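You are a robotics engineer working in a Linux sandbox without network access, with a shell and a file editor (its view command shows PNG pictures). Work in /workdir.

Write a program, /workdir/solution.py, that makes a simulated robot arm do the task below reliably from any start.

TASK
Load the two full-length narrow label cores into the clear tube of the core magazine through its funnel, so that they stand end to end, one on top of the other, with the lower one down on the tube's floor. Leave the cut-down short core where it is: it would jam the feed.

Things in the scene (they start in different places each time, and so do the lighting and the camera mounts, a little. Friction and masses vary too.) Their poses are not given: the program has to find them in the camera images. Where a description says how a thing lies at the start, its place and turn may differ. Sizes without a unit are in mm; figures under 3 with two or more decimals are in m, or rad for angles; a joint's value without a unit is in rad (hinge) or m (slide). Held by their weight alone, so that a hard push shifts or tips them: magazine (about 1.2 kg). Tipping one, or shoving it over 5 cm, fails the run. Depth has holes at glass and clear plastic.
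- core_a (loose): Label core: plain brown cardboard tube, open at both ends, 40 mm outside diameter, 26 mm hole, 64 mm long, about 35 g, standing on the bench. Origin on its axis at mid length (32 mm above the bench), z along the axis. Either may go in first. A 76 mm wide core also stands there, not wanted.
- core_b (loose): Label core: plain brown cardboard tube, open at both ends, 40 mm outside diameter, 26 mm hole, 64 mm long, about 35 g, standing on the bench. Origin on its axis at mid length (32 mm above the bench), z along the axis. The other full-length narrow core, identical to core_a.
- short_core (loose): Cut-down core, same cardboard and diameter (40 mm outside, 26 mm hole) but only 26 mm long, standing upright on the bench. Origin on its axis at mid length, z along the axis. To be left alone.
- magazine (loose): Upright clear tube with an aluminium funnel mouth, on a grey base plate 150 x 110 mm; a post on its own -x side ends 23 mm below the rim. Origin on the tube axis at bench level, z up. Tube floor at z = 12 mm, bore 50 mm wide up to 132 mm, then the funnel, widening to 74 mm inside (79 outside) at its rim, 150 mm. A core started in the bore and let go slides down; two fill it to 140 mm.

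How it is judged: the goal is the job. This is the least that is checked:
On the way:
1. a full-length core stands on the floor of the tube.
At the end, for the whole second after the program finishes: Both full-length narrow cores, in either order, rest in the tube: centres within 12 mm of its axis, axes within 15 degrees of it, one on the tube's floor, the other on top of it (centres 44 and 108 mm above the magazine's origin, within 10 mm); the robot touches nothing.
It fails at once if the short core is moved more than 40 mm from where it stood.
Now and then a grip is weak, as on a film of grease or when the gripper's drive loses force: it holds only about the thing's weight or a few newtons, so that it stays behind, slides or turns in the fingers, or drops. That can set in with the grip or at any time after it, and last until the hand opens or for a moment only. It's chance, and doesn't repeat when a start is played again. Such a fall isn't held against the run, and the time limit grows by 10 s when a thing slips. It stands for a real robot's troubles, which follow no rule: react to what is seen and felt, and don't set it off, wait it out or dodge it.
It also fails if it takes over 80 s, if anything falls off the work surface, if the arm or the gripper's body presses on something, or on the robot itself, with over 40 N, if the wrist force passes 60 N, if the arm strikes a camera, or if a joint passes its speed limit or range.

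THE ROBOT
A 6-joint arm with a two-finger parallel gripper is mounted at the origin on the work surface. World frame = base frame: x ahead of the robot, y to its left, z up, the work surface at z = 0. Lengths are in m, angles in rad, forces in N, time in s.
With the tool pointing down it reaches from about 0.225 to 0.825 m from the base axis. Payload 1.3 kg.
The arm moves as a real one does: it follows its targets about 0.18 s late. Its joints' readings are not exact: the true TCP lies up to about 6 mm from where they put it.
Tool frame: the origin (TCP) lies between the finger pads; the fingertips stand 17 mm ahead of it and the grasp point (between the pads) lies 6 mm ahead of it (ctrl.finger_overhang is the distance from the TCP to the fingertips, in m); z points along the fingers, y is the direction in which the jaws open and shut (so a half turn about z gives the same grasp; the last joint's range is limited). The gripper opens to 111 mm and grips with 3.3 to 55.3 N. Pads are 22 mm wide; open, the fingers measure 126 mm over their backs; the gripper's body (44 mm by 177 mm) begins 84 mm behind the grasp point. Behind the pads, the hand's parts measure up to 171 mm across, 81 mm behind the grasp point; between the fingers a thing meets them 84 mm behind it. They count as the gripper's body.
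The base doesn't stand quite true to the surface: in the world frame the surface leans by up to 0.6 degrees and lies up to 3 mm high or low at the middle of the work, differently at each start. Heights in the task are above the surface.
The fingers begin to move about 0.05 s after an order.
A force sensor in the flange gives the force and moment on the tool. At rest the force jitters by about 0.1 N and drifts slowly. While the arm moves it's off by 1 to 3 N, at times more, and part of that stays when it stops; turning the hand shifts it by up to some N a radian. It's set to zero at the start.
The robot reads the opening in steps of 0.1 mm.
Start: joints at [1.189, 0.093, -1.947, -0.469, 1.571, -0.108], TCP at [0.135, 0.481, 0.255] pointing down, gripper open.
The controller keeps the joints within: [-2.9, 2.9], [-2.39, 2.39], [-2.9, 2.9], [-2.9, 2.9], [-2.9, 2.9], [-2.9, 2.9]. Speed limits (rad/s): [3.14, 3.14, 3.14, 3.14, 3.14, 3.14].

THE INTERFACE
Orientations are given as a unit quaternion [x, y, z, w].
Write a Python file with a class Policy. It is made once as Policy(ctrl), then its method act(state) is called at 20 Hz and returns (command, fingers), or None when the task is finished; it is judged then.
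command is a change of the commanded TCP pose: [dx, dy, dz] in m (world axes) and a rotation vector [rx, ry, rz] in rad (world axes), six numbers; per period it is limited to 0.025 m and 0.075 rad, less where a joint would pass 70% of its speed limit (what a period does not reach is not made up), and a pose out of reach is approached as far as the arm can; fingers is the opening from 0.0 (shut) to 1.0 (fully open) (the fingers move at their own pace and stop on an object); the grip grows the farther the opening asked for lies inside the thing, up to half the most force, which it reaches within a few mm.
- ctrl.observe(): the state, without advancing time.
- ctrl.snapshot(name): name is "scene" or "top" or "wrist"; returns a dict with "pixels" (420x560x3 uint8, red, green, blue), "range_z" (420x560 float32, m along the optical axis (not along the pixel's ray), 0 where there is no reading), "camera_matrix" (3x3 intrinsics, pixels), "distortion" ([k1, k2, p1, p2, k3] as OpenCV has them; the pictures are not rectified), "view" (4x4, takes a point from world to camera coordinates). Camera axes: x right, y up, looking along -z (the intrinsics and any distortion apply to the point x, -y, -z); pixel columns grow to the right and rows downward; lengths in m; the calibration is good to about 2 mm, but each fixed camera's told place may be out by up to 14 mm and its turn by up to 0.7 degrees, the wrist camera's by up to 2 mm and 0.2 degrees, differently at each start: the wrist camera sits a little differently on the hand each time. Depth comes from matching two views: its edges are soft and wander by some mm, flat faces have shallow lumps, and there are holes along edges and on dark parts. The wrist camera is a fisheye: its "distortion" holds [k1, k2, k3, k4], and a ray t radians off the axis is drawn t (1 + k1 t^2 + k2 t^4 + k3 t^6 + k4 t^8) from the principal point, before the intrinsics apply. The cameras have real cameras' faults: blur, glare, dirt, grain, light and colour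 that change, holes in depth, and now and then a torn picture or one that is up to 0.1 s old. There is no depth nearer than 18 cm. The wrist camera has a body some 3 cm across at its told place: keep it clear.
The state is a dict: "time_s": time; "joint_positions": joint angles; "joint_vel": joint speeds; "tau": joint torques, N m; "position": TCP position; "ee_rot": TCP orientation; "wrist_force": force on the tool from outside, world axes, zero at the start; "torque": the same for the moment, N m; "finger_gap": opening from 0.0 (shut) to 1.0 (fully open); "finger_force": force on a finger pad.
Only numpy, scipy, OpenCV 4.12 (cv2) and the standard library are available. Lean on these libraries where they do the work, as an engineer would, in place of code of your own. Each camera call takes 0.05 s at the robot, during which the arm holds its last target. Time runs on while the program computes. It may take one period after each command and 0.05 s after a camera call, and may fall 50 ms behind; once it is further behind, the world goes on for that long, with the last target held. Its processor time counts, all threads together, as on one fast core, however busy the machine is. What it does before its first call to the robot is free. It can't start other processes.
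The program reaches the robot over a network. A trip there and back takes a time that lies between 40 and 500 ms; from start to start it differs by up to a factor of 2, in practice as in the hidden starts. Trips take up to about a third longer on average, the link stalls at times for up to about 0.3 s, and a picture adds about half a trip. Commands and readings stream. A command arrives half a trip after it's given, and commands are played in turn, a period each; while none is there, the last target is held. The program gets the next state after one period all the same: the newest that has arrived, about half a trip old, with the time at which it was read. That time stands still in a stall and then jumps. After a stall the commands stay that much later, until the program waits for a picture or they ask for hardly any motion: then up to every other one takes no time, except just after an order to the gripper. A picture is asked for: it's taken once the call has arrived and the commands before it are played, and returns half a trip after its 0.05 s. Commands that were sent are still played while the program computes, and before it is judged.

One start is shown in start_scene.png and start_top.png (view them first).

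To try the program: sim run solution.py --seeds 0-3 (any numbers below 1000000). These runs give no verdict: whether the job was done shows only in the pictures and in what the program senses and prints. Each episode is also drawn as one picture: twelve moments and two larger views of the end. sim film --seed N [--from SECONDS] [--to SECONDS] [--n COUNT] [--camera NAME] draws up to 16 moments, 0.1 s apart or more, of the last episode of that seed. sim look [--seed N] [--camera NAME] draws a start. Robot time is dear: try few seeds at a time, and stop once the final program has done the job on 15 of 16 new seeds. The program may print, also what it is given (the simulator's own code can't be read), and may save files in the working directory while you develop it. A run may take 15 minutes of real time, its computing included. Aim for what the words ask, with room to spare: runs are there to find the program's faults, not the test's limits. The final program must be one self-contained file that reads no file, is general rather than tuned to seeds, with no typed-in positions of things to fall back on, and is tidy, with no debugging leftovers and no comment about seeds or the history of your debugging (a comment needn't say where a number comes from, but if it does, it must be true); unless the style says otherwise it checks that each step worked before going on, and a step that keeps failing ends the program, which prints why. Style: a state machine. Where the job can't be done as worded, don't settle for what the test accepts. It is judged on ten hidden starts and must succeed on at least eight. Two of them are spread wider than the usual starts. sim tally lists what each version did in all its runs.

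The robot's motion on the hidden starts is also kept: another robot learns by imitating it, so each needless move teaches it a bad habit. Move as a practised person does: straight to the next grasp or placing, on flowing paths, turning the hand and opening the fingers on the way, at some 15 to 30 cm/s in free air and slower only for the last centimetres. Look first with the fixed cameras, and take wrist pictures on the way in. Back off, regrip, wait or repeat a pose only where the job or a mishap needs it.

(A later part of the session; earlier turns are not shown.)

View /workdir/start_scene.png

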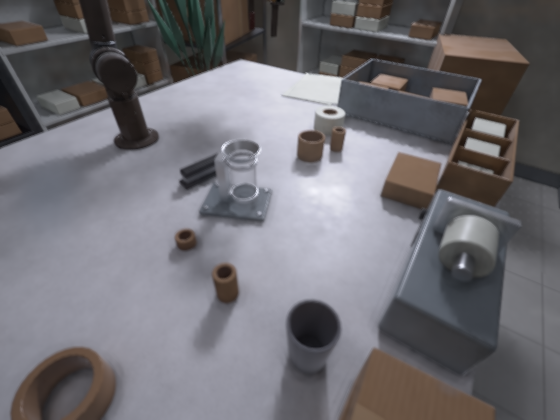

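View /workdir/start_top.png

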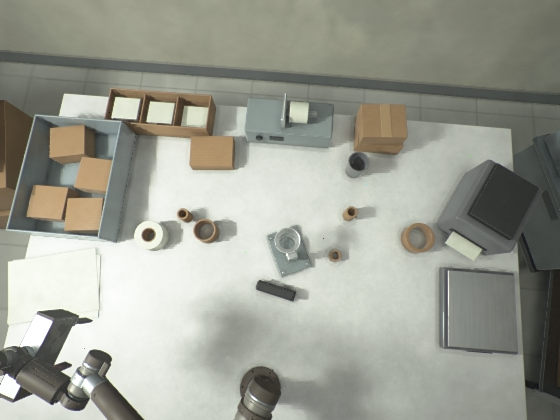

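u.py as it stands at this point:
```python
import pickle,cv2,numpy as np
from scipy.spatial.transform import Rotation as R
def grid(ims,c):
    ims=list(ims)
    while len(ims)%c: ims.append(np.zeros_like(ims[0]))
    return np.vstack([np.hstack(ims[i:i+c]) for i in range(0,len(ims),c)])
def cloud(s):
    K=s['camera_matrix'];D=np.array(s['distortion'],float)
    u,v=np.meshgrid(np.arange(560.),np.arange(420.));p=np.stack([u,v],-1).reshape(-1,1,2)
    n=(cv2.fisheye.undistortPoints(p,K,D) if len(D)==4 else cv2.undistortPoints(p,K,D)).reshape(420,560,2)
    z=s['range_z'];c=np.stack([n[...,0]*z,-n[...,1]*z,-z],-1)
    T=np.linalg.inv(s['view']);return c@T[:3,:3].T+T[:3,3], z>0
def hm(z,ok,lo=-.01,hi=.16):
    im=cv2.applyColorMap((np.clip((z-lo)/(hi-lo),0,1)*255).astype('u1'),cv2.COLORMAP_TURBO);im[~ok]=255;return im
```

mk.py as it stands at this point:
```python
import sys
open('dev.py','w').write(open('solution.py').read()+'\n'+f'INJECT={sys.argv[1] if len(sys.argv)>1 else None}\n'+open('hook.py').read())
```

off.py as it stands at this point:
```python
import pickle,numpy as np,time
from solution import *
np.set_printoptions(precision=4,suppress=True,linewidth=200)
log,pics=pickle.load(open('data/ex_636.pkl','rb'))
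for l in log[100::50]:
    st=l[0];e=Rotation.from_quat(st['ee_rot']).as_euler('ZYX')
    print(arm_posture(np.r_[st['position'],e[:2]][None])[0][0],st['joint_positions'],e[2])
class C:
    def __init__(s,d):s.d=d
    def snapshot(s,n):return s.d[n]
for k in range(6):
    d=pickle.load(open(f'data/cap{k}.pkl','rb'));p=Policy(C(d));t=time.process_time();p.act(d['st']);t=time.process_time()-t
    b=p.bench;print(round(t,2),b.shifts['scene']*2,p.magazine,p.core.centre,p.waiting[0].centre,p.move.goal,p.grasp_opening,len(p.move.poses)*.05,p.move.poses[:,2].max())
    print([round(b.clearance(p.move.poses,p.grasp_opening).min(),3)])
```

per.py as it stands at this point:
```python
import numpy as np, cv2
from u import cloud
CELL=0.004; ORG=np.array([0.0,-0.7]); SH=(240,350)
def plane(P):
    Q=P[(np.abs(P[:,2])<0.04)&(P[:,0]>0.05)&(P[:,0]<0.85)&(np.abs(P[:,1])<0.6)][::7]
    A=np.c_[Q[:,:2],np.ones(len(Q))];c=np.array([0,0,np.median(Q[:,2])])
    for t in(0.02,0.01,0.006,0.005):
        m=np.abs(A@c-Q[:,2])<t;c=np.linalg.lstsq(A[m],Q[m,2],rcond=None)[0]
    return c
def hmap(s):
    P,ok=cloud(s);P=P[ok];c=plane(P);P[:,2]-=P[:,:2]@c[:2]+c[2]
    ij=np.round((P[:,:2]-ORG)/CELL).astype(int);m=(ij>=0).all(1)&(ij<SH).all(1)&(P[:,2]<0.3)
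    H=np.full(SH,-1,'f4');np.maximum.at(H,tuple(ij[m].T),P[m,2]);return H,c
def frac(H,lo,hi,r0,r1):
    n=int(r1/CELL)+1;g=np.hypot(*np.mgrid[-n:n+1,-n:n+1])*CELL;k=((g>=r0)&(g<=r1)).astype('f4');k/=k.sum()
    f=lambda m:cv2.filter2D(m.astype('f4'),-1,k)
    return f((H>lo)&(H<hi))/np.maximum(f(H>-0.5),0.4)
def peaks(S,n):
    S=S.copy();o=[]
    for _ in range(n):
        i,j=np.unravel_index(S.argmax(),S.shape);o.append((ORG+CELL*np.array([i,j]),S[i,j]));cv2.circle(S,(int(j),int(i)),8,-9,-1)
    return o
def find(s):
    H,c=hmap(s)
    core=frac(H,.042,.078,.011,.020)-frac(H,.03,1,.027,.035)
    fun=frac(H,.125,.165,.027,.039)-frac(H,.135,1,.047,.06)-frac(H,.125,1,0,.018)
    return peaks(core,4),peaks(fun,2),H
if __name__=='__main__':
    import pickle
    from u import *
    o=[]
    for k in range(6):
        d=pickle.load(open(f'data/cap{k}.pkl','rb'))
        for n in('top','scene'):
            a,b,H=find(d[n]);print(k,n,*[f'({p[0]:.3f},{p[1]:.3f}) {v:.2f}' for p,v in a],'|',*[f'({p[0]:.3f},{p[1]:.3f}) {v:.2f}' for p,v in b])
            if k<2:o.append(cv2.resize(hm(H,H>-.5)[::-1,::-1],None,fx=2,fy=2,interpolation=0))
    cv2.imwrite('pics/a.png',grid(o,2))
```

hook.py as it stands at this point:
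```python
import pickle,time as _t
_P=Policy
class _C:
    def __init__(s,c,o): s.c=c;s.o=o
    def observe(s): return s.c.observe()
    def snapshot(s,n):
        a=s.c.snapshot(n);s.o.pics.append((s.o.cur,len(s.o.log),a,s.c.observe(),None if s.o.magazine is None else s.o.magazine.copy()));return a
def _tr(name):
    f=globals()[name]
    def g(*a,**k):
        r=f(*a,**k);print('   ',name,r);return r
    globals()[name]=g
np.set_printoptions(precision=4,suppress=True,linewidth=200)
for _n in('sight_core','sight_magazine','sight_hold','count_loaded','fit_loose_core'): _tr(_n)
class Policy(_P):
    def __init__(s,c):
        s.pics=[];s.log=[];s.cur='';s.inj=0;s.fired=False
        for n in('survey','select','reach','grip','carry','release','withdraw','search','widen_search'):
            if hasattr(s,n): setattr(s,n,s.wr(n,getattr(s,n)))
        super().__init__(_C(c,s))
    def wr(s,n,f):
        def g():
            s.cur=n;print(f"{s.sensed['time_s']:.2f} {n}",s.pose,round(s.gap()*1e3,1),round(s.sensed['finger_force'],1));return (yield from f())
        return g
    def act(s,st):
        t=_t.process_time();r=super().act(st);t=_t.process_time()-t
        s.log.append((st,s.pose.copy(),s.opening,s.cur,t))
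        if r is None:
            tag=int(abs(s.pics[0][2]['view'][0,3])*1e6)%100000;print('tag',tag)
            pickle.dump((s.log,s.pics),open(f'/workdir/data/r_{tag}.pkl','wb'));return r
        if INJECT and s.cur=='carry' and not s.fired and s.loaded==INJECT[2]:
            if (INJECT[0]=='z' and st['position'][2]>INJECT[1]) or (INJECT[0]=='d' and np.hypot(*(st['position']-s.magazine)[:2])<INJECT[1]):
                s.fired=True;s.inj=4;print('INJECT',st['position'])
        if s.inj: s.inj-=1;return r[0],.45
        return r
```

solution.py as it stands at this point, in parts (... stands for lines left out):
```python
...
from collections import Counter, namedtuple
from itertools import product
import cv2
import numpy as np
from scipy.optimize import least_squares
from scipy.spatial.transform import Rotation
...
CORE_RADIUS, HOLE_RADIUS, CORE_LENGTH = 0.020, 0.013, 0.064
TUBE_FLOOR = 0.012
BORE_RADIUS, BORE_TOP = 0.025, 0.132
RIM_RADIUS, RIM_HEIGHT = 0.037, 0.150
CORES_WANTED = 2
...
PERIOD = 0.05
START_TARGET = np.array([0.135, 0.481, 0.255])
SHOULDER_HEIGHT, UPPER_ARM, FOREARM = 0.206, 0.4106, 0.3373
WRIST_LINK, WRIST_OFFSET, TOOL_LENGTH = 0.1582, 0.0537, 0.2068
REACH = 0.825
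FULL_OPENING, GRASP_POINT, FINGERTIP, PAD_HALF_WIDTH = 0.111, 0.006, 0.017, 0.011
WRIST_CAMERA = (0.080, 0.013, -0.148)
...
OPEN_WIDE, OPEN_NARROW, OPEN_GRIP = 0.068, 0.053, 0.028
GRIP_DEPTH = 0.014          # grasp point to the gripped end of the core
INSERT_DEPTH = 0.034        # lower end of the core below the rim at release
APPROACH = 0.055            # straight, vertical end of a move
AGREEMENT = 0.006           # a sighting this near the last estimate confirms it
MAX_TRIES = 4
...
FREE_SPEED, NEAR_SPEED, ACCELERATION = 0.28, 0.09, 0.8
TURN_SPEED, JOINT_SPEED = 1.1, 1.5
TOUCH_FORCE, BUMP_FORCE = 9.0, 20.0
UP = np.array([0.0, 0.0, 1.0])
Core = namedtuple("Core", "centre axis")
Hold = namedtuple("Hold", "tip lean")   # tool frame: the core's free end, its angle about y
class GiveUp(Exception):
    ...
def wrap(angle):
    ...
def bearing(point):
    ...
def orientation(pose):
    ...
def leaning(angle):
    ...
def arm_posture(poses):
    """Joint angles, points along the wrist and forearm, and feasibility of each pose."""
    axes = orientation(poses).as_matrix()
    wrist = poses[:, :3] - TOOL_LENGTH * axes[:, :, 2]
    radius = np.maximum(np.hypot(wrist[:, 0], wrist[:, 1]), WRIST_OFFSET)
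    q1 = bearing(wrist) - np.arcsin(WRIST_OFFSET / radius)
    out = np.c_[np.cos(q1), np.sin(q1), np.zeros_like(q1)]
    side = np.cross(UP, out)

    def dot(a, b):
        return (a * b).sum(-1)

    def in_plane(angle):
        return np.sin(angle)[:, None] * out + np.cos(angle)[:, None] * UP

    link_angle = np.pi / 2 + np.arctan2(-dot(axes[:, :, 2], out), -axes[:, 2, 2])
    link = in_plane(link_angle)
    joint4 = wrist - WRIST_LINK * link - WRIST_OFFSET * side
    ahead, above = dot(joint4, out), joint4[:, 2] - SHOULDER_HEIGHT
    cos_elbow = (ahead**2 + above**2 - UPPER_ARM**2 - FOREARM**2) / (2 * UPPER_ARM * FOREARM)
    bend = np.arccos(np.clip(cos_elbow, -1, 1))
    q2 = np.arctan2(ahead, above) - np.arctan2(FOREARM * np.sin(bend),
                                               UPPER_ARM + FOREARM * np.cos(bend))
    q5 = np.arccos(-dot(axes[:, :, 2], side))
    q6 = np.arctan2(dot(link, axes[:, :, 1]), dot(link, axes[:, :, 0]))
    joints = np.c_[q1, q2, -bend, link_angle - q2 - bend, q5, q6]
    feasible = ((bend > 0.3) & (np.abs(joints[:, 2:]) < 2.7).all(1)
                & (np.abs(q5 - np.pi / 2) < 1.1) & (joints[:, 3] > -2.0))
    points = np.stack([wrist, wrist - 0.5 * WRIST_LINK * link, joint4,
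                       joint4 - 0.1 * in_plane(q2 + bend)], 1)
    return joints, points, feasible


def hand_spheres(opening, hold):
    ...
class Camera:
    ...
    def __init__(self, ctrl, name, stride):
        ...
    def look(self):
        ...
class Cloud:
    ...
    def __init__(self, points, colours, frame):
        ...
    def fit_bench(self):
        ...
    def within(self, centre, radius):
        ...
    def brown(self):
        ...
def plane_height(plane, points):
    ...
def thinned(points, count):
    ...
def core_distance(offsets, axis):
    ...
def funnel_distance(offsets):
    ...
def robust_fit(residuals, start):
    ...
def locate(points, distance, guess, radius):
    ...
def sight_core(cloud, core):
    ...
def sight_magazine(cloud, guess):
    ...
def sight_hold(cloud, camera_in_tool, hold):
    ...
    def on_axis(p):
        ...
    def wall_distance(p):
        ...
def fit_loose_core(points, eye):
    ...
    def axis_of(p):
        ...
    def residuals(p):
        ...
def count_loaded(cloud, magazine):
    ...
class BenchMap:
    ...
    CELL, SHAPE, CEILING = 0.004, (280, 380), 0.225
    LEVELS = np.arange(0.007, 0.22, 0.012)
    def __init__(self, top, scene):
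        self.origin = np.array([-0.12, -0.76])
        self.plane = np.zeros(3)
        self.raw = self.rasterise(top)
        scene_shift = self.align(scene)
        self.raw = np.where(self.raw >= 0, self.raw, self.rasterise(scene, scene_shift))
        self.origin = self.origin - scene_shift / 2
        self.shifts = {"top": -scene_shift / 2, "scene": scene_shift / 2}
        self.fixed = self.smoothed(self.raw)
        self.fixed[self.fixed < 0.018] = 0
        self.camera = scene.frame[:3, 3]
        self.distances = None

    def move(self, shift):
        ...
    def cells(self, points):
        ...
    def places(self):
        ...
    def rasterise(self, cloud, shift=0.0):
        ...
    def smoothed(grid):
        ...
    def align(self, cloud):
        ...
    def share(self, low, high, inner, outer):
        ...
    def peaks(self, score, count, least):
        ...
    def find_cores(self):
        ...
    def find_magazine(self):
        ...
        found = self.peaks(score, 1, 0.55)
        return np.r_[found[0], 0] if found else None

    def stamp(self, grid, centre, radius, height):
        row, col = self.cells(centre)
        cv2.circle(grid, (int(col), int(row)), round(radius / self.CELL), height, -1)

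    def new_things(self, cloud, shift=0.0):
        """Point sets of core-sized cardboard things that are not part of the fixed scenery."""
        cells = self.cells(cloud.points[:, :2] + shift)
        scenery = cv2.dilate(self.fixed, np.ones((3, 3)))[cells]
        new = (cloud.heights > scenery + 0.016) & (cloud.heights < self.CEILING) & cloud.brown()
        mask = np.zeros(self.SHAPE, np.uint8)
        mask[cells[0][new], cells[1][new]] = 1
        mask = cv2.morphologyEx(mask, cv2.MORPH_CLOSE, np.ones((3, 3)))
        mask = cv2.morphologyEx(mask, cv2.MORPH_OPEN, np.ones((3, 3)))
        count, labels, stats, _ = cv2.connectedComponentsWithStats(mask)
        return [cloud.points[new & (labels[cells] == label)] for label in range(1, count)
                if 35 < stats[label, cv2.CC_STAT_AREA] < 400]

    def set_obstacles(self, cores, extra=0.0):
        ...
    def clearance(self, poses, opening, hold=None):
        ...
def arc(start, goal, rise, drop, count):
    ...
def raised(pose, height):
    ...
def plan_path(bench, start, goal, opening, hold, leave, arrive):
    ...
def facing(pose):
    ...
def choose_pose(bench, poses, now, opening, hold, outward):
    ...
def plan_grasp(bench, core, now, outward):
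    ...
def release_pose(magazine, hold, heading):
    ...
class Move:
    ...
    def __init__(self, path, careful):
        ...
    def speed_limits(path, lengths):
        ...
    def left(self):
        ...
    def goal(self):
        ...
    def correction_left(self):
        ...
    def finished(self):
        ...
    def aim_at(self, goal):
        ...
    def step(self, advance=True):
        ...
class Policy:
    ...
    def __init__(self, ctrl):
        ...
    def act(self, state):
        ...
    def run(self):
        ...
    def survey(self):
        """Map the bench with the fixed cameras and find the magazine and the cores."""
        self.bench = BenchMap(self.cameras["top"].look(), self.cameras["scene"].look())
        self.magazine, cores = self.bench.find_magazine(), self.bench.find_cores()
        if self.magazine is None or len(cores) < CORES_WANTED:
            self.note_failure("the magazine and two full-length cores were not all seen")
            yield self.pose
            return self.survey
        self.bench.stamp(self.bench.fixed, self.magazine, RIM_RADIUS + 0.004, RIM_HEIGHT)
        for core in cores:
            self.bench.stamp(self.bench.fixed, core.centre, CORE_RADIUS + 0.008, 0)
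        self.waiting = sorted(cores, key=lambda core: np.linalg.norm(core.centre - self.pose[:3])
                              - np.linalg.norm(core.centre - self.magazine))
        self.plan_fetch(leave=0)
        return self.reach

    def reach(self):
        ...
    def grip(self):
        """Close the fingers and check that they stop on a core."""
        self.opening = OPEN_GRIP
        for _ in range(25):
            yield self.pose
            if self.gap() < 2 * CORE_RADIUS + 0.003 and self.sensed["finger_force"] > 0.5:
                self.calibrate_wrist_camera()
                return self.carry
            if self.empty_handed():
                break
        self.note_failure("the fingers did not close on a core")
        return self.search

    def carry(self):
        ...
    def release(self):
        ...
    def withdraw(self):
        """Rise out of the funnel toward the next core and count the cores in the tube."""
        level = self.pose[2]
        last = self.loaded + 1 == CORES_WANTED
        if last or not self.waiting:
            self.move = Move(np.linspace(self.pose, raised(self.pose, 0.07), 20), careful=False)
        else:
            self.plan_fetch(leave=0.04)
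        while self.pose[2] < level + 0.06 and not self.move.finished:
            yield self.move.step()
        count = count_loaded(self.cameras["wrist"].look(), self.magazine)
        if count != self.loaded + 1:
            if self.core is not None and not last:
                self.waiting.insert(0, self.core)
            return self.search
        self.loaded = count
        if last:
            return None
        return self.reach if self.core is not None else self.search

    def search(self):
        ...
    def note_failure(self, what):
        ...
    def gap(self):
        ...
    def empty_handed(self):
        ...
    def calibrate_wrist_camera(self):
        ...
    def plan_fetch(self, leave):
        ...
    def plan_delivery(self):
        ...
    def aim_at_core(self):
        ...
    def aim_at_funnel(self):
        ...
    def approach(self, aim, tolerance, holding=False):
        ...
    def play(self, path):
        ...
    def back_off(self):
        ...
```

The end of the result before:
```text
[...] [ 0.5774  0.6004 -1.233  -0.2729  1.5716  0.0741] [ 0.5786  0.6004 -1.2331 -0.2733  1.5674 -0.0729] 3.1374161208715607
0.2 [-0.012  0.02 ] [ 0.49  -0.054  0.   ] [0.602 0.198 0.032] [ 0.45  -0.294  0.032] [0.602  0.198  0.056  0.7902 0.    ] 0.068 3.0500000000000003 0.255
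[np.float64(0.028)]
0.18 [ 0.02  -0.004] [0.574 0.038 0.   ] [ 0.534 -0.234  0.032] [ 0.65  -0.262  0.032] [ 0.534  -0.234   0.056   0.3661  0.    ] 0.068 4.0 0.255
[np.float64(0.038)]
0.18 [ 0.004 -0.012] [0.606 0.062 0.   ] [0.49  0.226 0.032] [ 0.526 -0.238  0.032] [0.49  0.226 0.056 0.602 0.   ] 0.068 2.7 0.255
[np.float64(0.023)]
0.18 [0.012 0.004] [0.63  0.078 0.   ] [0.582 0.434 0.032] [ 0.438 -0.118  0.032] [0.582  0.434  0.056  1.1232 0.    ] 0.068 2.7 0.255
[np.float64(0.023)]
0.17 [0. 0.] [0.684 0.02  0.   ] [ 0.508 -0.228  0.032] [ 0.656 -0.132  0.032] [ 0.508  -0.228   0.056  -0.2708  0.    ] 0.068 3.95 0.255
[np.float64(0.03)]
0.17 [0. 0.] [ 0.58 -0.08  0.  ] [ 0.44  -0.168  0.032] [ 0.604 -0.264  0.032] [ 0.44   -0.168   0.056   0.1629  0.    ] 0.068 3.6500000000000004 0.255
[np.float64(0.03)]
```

```bash
cd /workdir; sed -i 's/q6 = np.arctan2(dot(link/q6 = np.arctan2(-dot(link/' solution.py; cat >> off.py <<'E'
from u import hm,grid
o=[]
for k in range(6):
    d=pickle.load(open(f'data/cap{k}.pkl','rb'));p=Policy(C(d));p.act(d['st']);b=p.bench
    P=np.array([np.r_[p.move.goal[:3],h,0] for h in np.arange(-1,1.6,.25)]);print(b.clearance(P,.068))
    o.append(cv2.resize(hm(b.fixed,b.fixed>0)[::-1,::-1][20:200,50:310],None,fx=3,fy=3,interpolation=0))
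cv2.imwrite('pics/a.png',grid(o,2))
E
python3 off.py | tail -6
```

View /workdir/pics/a.png

```text
[0.0148 0.0143 0.0148 0.0148 0.0162 0.0179 0.0202 0.0245 0.0307 0.0317 0.0254]
[0.0674 0.0745 0.0855 0.0911 0.0804 0.0727 0.0634 0.054  0.0536 0.052  0.0515]
[0.0051 0.0064 0.0081 0.0115 0.0148 0.0179 0.0202 0.0217 0.0179 0.0154 0.0145]
[ 0.0051  0.0068  0.004   0.0023 -0.0015  0.0023  0.004   0.0099  0.0176  0.0271  0.0197]
[0.0384 0.0403 0.035  0.0298 0.0225 0.0192 0.017  0.0162 0.0154 0.0192 0.0213]
[0.0225 0.0189 0.0288 0.0404 0.0599 0.0589 0.0506 0.0496 0.0526 0.0615 0.0446]
```

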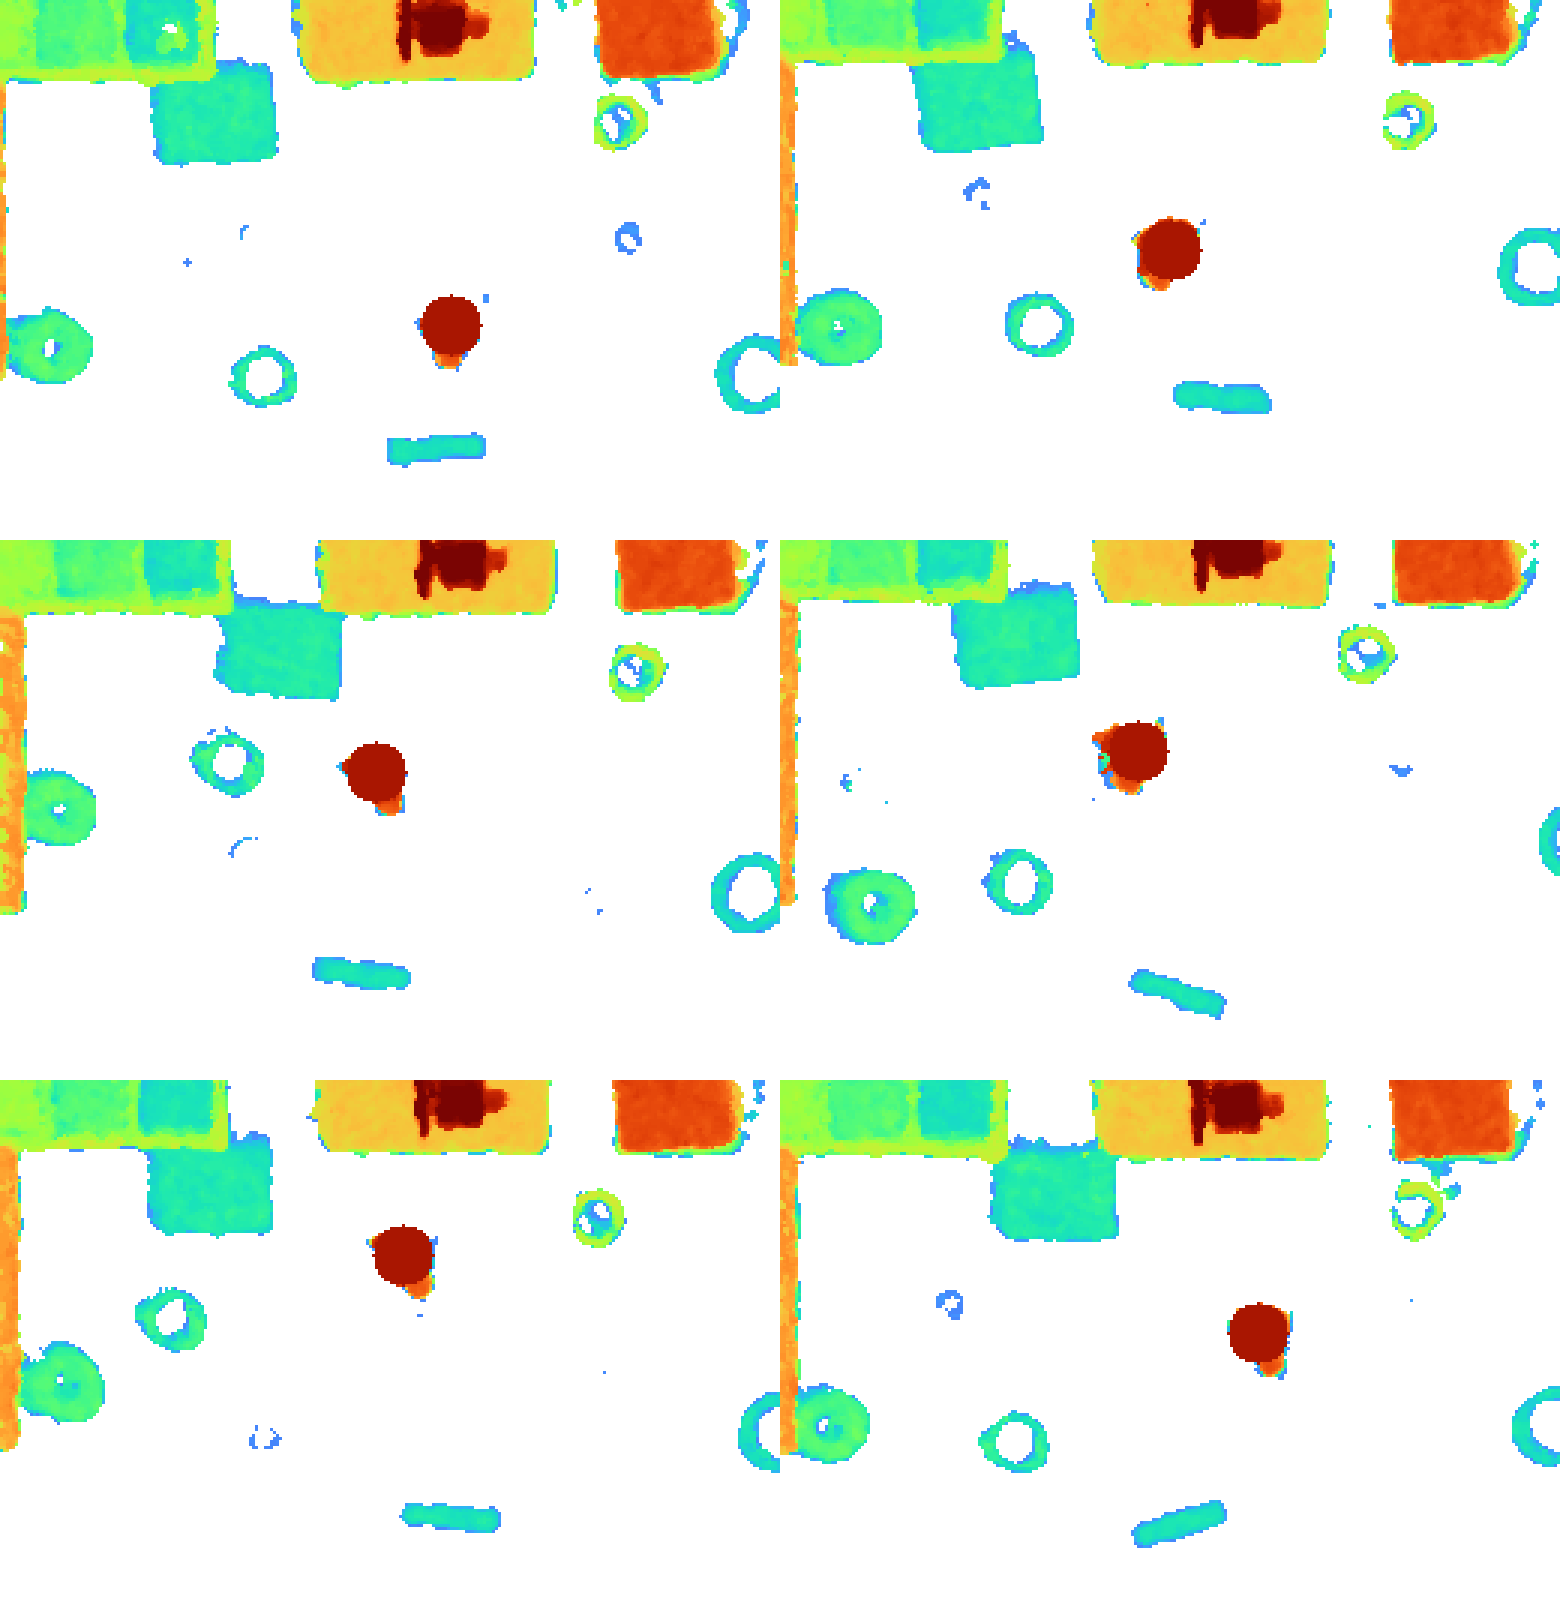

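```bash
cd /workdir; python3 - <<'E'
s=open('solution.py').read()
s=s.replace("self.fixed[self.fixed < 0.018] = 0","self.fixed[self.fixed < 0.013] = 0")
s=s.replace('''    def new_things(''','''    def separate(self, magazine, cores):
        """Leave only the scenery in the fixed map: no cores, no specks, a solid magazine."""
        for core in cores:
            self.stamp(self.fixed, core.centre, CORE_RADIUS + 0.008, 0)
        _, labels, stats, _ = cv2.connectedComponentsWithStats((self.fixed > 0).astype(np.uint8))
        self.fixed[stats[labels, cv2.CC_STAT_AREA] < 35] = 0
        self.stamp(self.fixed, magazine, RIM_RADIUS + 0.004, RIM_HEIGHT)

    def new_things(''')
s=s.replace('''        self.bench.stamp(self.bench.fixed, self.magazine, RIM_RADIUS + 0.004, RIM_HEIGHT)
        for core in cores:
            self.bench.stamp(self.bench.fixed, core.centre, CORE_RADIUS + 0.008, 0)
''','''        self.bench.separate(self.magazine, cores)
''')
open('solution.py','w').write(s)
E
python3 off.py | tail -6; python3 mk.py; sim run dev.py --seeds 0-2
```

```text
[0.0618 0.0659 0.0735 0.0806 0.0904 0.0946 0.0853 0.0744 0.0672 0.0655 0.0583]
[0.0674 0.0745 0.0855 0.0911 0.0804 0.0727 0.0634 0.054  0.0536 0.052  0.0515]
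[0.0432 0.0463 0.0541 0.0621 0.0735 0.0665 0.0682 0.0618 0.0547 0.0514 0.0427]
[0.044  0.0313 0.0211 0.0211 0.0233 0.0211 0.0224 0.0271 0.042  0.0547 0.0614]
[0.1004 0.0999 0.1072 0.1149 0.1286 0.1358 0.1373 0.1352 0.1216 0.1079 0.1094]
[0.0225 0.0189 0.0288 0.0404 0.0556 0.0589 0.0506 0.0496 0.0526 0.0585 0.0446]
seed 0: ran (11.94 s, 0.21 s of it while the program computed)
  peaks (forces smoothed over 0.04 s; joint_speed as a share of its limit): {'wrist_N': 2.94, 'joint_speed': 0.23}
  printed:
    0.00 survey [0.135  0.481  0.255  1.2971 0.    ] 111.0 0.0
    0.00 reach [0.135  0.481  0.255  1.2971 0.    ] 111.0 0.0
        sight_core None
        sight_core [0.5694 0.4347 0.0372]
        sight_core [0.5694 0.4348 0.0371]
    3.98 grip [0.5694 0.4348 0.0611 0.4232 0.    ] 68.0 0.0
    4.38 carry [0.5694 0.4348 0.0611 0.4232 0.    ] 39.4 27.7
        sight_magazine [0.6239 0.0831 0.0034]
        sight_hold Hold(tip=array([-0.0008,  0.0003,  0.056 ]), lean=0.0)
        sight_magazine [0.6244 0.0829 0.0036]
        sight_hold Hold(tip=array([-0.0009,  0.0005,  0.056 ]), lean=0.0)
    7.71 release [0.625  0.0837 0.1756 0.4232 0.    ] 39.4 27.6
    7.91 withdraw [0.625  0.0837 0.1756 0.4232 0.    ] 43.8 0.0
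        count_loaded None
    10.31 search [ 0.4254 -0.1173  0.058   0.4232  0.    ] 52.9 0.0
    Stopped with 0 of 2 cores loaded: search.
    tag 41312
seed 1: ran (11.27 s, 0.22 s of it while the program computed)
  peaks (forces smoothed over 0.04 s; joint_speed as a share of its limit): {'wrist_N': 3.45, 'joint_speed': 0.25}
  printed:
    0.00 survey [0.135  0.481  0.255  1.3013 0.    ] 111.0 0.0
    0.00 reach [0.135  0.481  0.255  1.3013 0.    ] 111.0 0.0
        sight_core [0.6043 0.1955 0.0301]
    3.84 grip [0.6043 0.1955 0.0541 0.1893 0.    ] 68.0 0.0
    4.19 carry [0.6043 0.1955 0.0541 0.1893 0.    ] 41.8 0.5
        sight_magazine [ 0.49   -0.056  -0.0004]
        sight_hold Hold(tip=array([-0.0005, -0.0015,  0.056 ]), lean=0.0)
    7.21 release [ 0.4908 -0.0574  0.1716  0.1849  0.    ] 39.0 27.6
    7.41 withdraw [ 0.4908 -0.0574  0.1716  0.1849  0.    ] 44.4 0.0
        count_loaded None
    9.66 search [ 0.4523 -0.2925  0.0562  0.1849  0.    ] 52.9 0.0
    Stopped with 0 of 2 cores loaded: search.
    tag 11482
seed 2: ran (12.09 s, 0.22 s of it while the program computed)
  peaks (forces smoothed over 0.04 s; joint_speed as a share of its limit): {'wrist_N': 3.3, 'joint_speed': 0.27}
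  printed:
    0.00 survey [0.135  0.481  0.255  1.2963 0.    ] 111.0 0.0
    0.00 reach [0.135  0.481  0.255  1.2963 0.    ] 111.0 0.0
        sight_core [ 0.5323 -0.2346  0.0284]
    4.68 grip [ 0.5323 -0.2346  0.0524  0.3661  0.    ] 68.0 0.0
    5.03 carry [ 0.5323 -0.2346  0.0524  0.3661  0.    ] 39.0 27.7
        sight_magazine [ 0.5728  0.0384 -0.0019]
        sight_hold Hold(tip=array([ 0.0002, -0.0002,  0.056 ]), lean=0.0)
    7.86 release [0.5727 0.0381 0.1701 0.3652 0.    ] 39.0 27.6
    8.06 withdraw [0.5727 0.0381 0.1701 0.3652 0.    ] 47.6 0.0
        count_loaded None
    10.56 search [ 0.6483 -0.2626  0.0524  0.3652  0.    ] 52.9 0.0
    Stopped with 0 of 2 cores loaded: search.
    tag 3765
seed 0 drawn, picture: /workdir/pics/film_12_0.png
seed 1 drawn, picture: /workdir/pics/film_12_1.png
seed 2 drawn, picture: /workdir/pics/film_12_2.png
3 run
```

```bash
cd /workdir; python3 - <<'E'
s=open('solution.py').read()
s=s.replace('''        level = self.pose[2]
''','''        start = self.pose[:3]
''')
s=s.replace("while self.pose[2] < level + 0.06 and not self.move.finished:","while np.linalg.norm(self.pose[:3] - start) < 0.05:")
s=s.replace('''self.sensed["finger_force"] > 0.5''','''self.sensed["finger_force"] > 1''').replace("self.gap() < 2 * CORE_RADIUS + 0.003 and","self.gap() < 2 * CORE_RADIUS + 0.002 and")
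open('solution.py','w').write(s)
E
cat > show.py <<'E'
from u import *
import sys
o=[]
for a in sys.argv[1:]:
    tag,_,ks=a.partition(':');log,pics=pickle.load(open(f'data/r_{tag}.pkl','rb'))
    for k,p in enumerate(pics):
        if (ks and (str(k) in ks.split(',') or p[0] in ks.split(','))) or (not ks and k>1):
            s=p[2];P,ok=cloud(s);im=s['pixels'][...,::-1].copy();cv2.putText(im,f'{tag} {k} {p[0]} {p[3]["time_s"]:.1f}',(5,20),0,.7,(0,255,0),2)
            o.append(np.hstack([im,hm(P[...,2],ok)]))
g=grid(o,2);cv2.imwrite('pics/a.png',cv2.resize(g,None,fx=.75,fy=.75,interpolation=cv2.INTER_AREA))
E
python3 mk.py; sim run dev.py --seeds 3-5; python3 show.py 41312:2,3
```

View /workdir/pics/a.png

```text
seed 3: ran (14.98 s, 0.23 s of it while the program computed)
  peaks (forces smoothed over 0.04 s; joint_speed as a share of its limit): {'wrist_N': 3.19, 'joint_speed': 0.24}
  printed:
    0.00 survey [0.135  0.481  0.255  1.2927 0.    ] 111.0 0.0
    0.00 reach [0.135  0.481  0.255  1.2927 0.    ] 111.0 0.0
        sight_core [0.4881 0.2279 0.0293]
        sight_core [0.4883 0.2282 0.0295]
    3.58 grip [0.4883 0.2282 0.0535 0.4026 0.    ] 68.0 0.0
    3.93 carry [0.4883 0.2282 0.0535 0.4026 0.    ] 39.6 27.7
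        sight_magazine [ 0.6045  0.0659 -0.0021]
        sight_hold Hold(tip=array([-0.0005,  0.0001,  0.056 ]), lean=0.0)
    6.58 release [0.6049 0.0662 0.1699 0.4026 0.    ] 39.4 27.6
    6.79 withdraw [0.6049 0.0662 0.1699 0.4026 0.    ] 46.9 0.0
        count_loaded 1
    7.24 reach [0.6033 0.0604 0.2199 0.4026 0.    ] 52.9 0.0
        sight_core [ 0.5258 -0.2293  0.0287]
    9.80 grip [ 0.5258 -0.2293  0.0527  0.4026  0.    ] 68.0 0.0
    10.15 carry [ 0.5258 -0.2293  0.0527  0.4026  0.    ] 39.4 27.7
        sight_magazine [ 0.6053  0.0661 -0.0019]
        sight_hold Hold(tip=array([ 0.0002, -0.0001,  0.056 ]), lean=0.0)
    12.91 release [0.6052 0.0658 0.1701 0.4026 0.    ] 39.4 27.6
    13.11 withdraw [0.6052 0.0658 0.1701 0.4026 0.    ] 47.8 0.0
        count_loaded 2
    Both cores stand in the tube.
    tag 50284
seed 4: ran (15.87 s, 0.21 s of it while the program computed)
  peaks (forces smoothed over 0.04 s; joint_speed as a share of its limit): {'wrist_N': 3.16, 'joint_speed': 0.28}
  printed:
    0.00 survey [0.135  0.481  0.255  1.3006 0.    ] 111.0 0.0
    0.00 reach [0.135  0.481  0.255  1.3006 0.    ] 111.0 0.0
        sight_core [ 0.4492 -0.1644  0.0335]
        sight_core [ 0.4496 -0.1644  0.0336]
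    4.82 grip [ 0.4496 -0.1644  0.0576  0.1629  0.    ] 68.0 0.0
    5.21 carry [ 0.4496 -0.1644  0.0576  0.1629  0.    ] 39.1 27.8
        sight_magazine [ 0.5896 -0.0768  0.0003]
        sight_hold Hold(tip=array([-0.0009, -0.0002,  0.056 ]), lean=0.0)
    7.92 release [ 0.5905 -0.0769  0.1723  0.1629  0.    ] 38.7 23.5
    8.12 withdraw [ 0.5905 -0.0769  0.1723  0.1629  0.    ] 43.0 0.0
        count_loaded 1
    8.57 reach [ 0.5913 -0.0833  0.2248  0.1629  0.    ] 52.9 0.0
        sight_core [ 0.6173 -0.2615  0.0325]
    10.76 grip [ 0.6173 -0.2615  0.0565  0.1629  0.    ] 68.0 0.0
    11.16 carry [ 0.6173 -0.2615  0.0565  0.1629  0.    ] 39.4 27.7
        sight_magazine [ 0.5898 -0.0765  0.0007]
        sight_hold Hold(tip=array([-0.0012,  0.0001,  0.056 ]), lean=0.0)
    13.75 release [ 0.591  -0.0762  0.1727  0.1629  0.    ] 39.3 27.6
    13.95 withdraw [ 0.591  -0.0762  0.1727  0.1629  0.    ] 43.7 0.0
        count_loaded 2
    Both cores stand in the tube.
    tag 82060
seed 5: ran (15.53 s, 0.23 s of it while the program computed)
  peaks (forces smoothed over 0.04 s; joint_speed as a share of its limit): {'wrist_N': 2.82, 'joint_speed': 0.25}
  printed:
    0.00 survey [0.135  0.481  0.255  1.2974 0.    ] 111.0 0.0
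    0.00 reach [0.135  0.481  0.255  1.2974 0.    ] 111.0 0.0
        sight_core [ 0.5136 -0.2222  0.0282]
        sight_core [ 0.5138 -0.2224  0.0282]
    4.88 grip [ 0.5138 -0.2224  0.0522  0.3293  0.    ] 68.0 0.0
    5.22 carry [ 0.5138 -0.2224  0.0522  0.3293  0.    ] 39.4 27.7
        sight_magazine [ 0.6842  0.0248 -0.0019]
        sight_hold Hold(tip=array([-0.0003,  0.0002,  0.0586]), lean=0.0)
    8.11 release [0.6845 0.0251 0.1727 0.3293 0.    ] 39.4 27.6
    8.26 withdraw [0.6845 0.0251 0.1727 0.3293 0.    ] 42.0 0.0
        count_loaded 1
    8.71 reach [0.6833 0.0183 0.226  0.3293 0.    ] 52.9 0.0
        sight_core [ 0.6556 -0.1237  0.0289]
    10.73 grip [ 0.6556 -0.1237  0.0529  0.3293  0.    ] 68.0 0.0
    11.08 carry [ 0.6556 -0.1237  0.0529  0.3293  0.    ] 38.7 27.7
        sight_magazine [ 0.6844  0.0252 -0.0018]
        sight_hold Hold(tip=array([-0.0006,  0.    ,  0.0572]), lean=0.0)
    13.47 release [0.685  0.0254 0.1713 0.3293 0.    ] 38.7 27.6
    13.67 withdraw [0.685  0.0254 0.1713 0.3293 0.    ] 47.3 0.0
        count_loaded 2
    Both cores stand in the tube.
    tag 5925
seed 3 drawn, picture: /workdir/pics/film_15_3.png
seed 4 drawn, picture: /workdir/pics/film_15_4.png
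seed 5 drawn, picture: /workdir/pics/film_15_5.png
3 run
```

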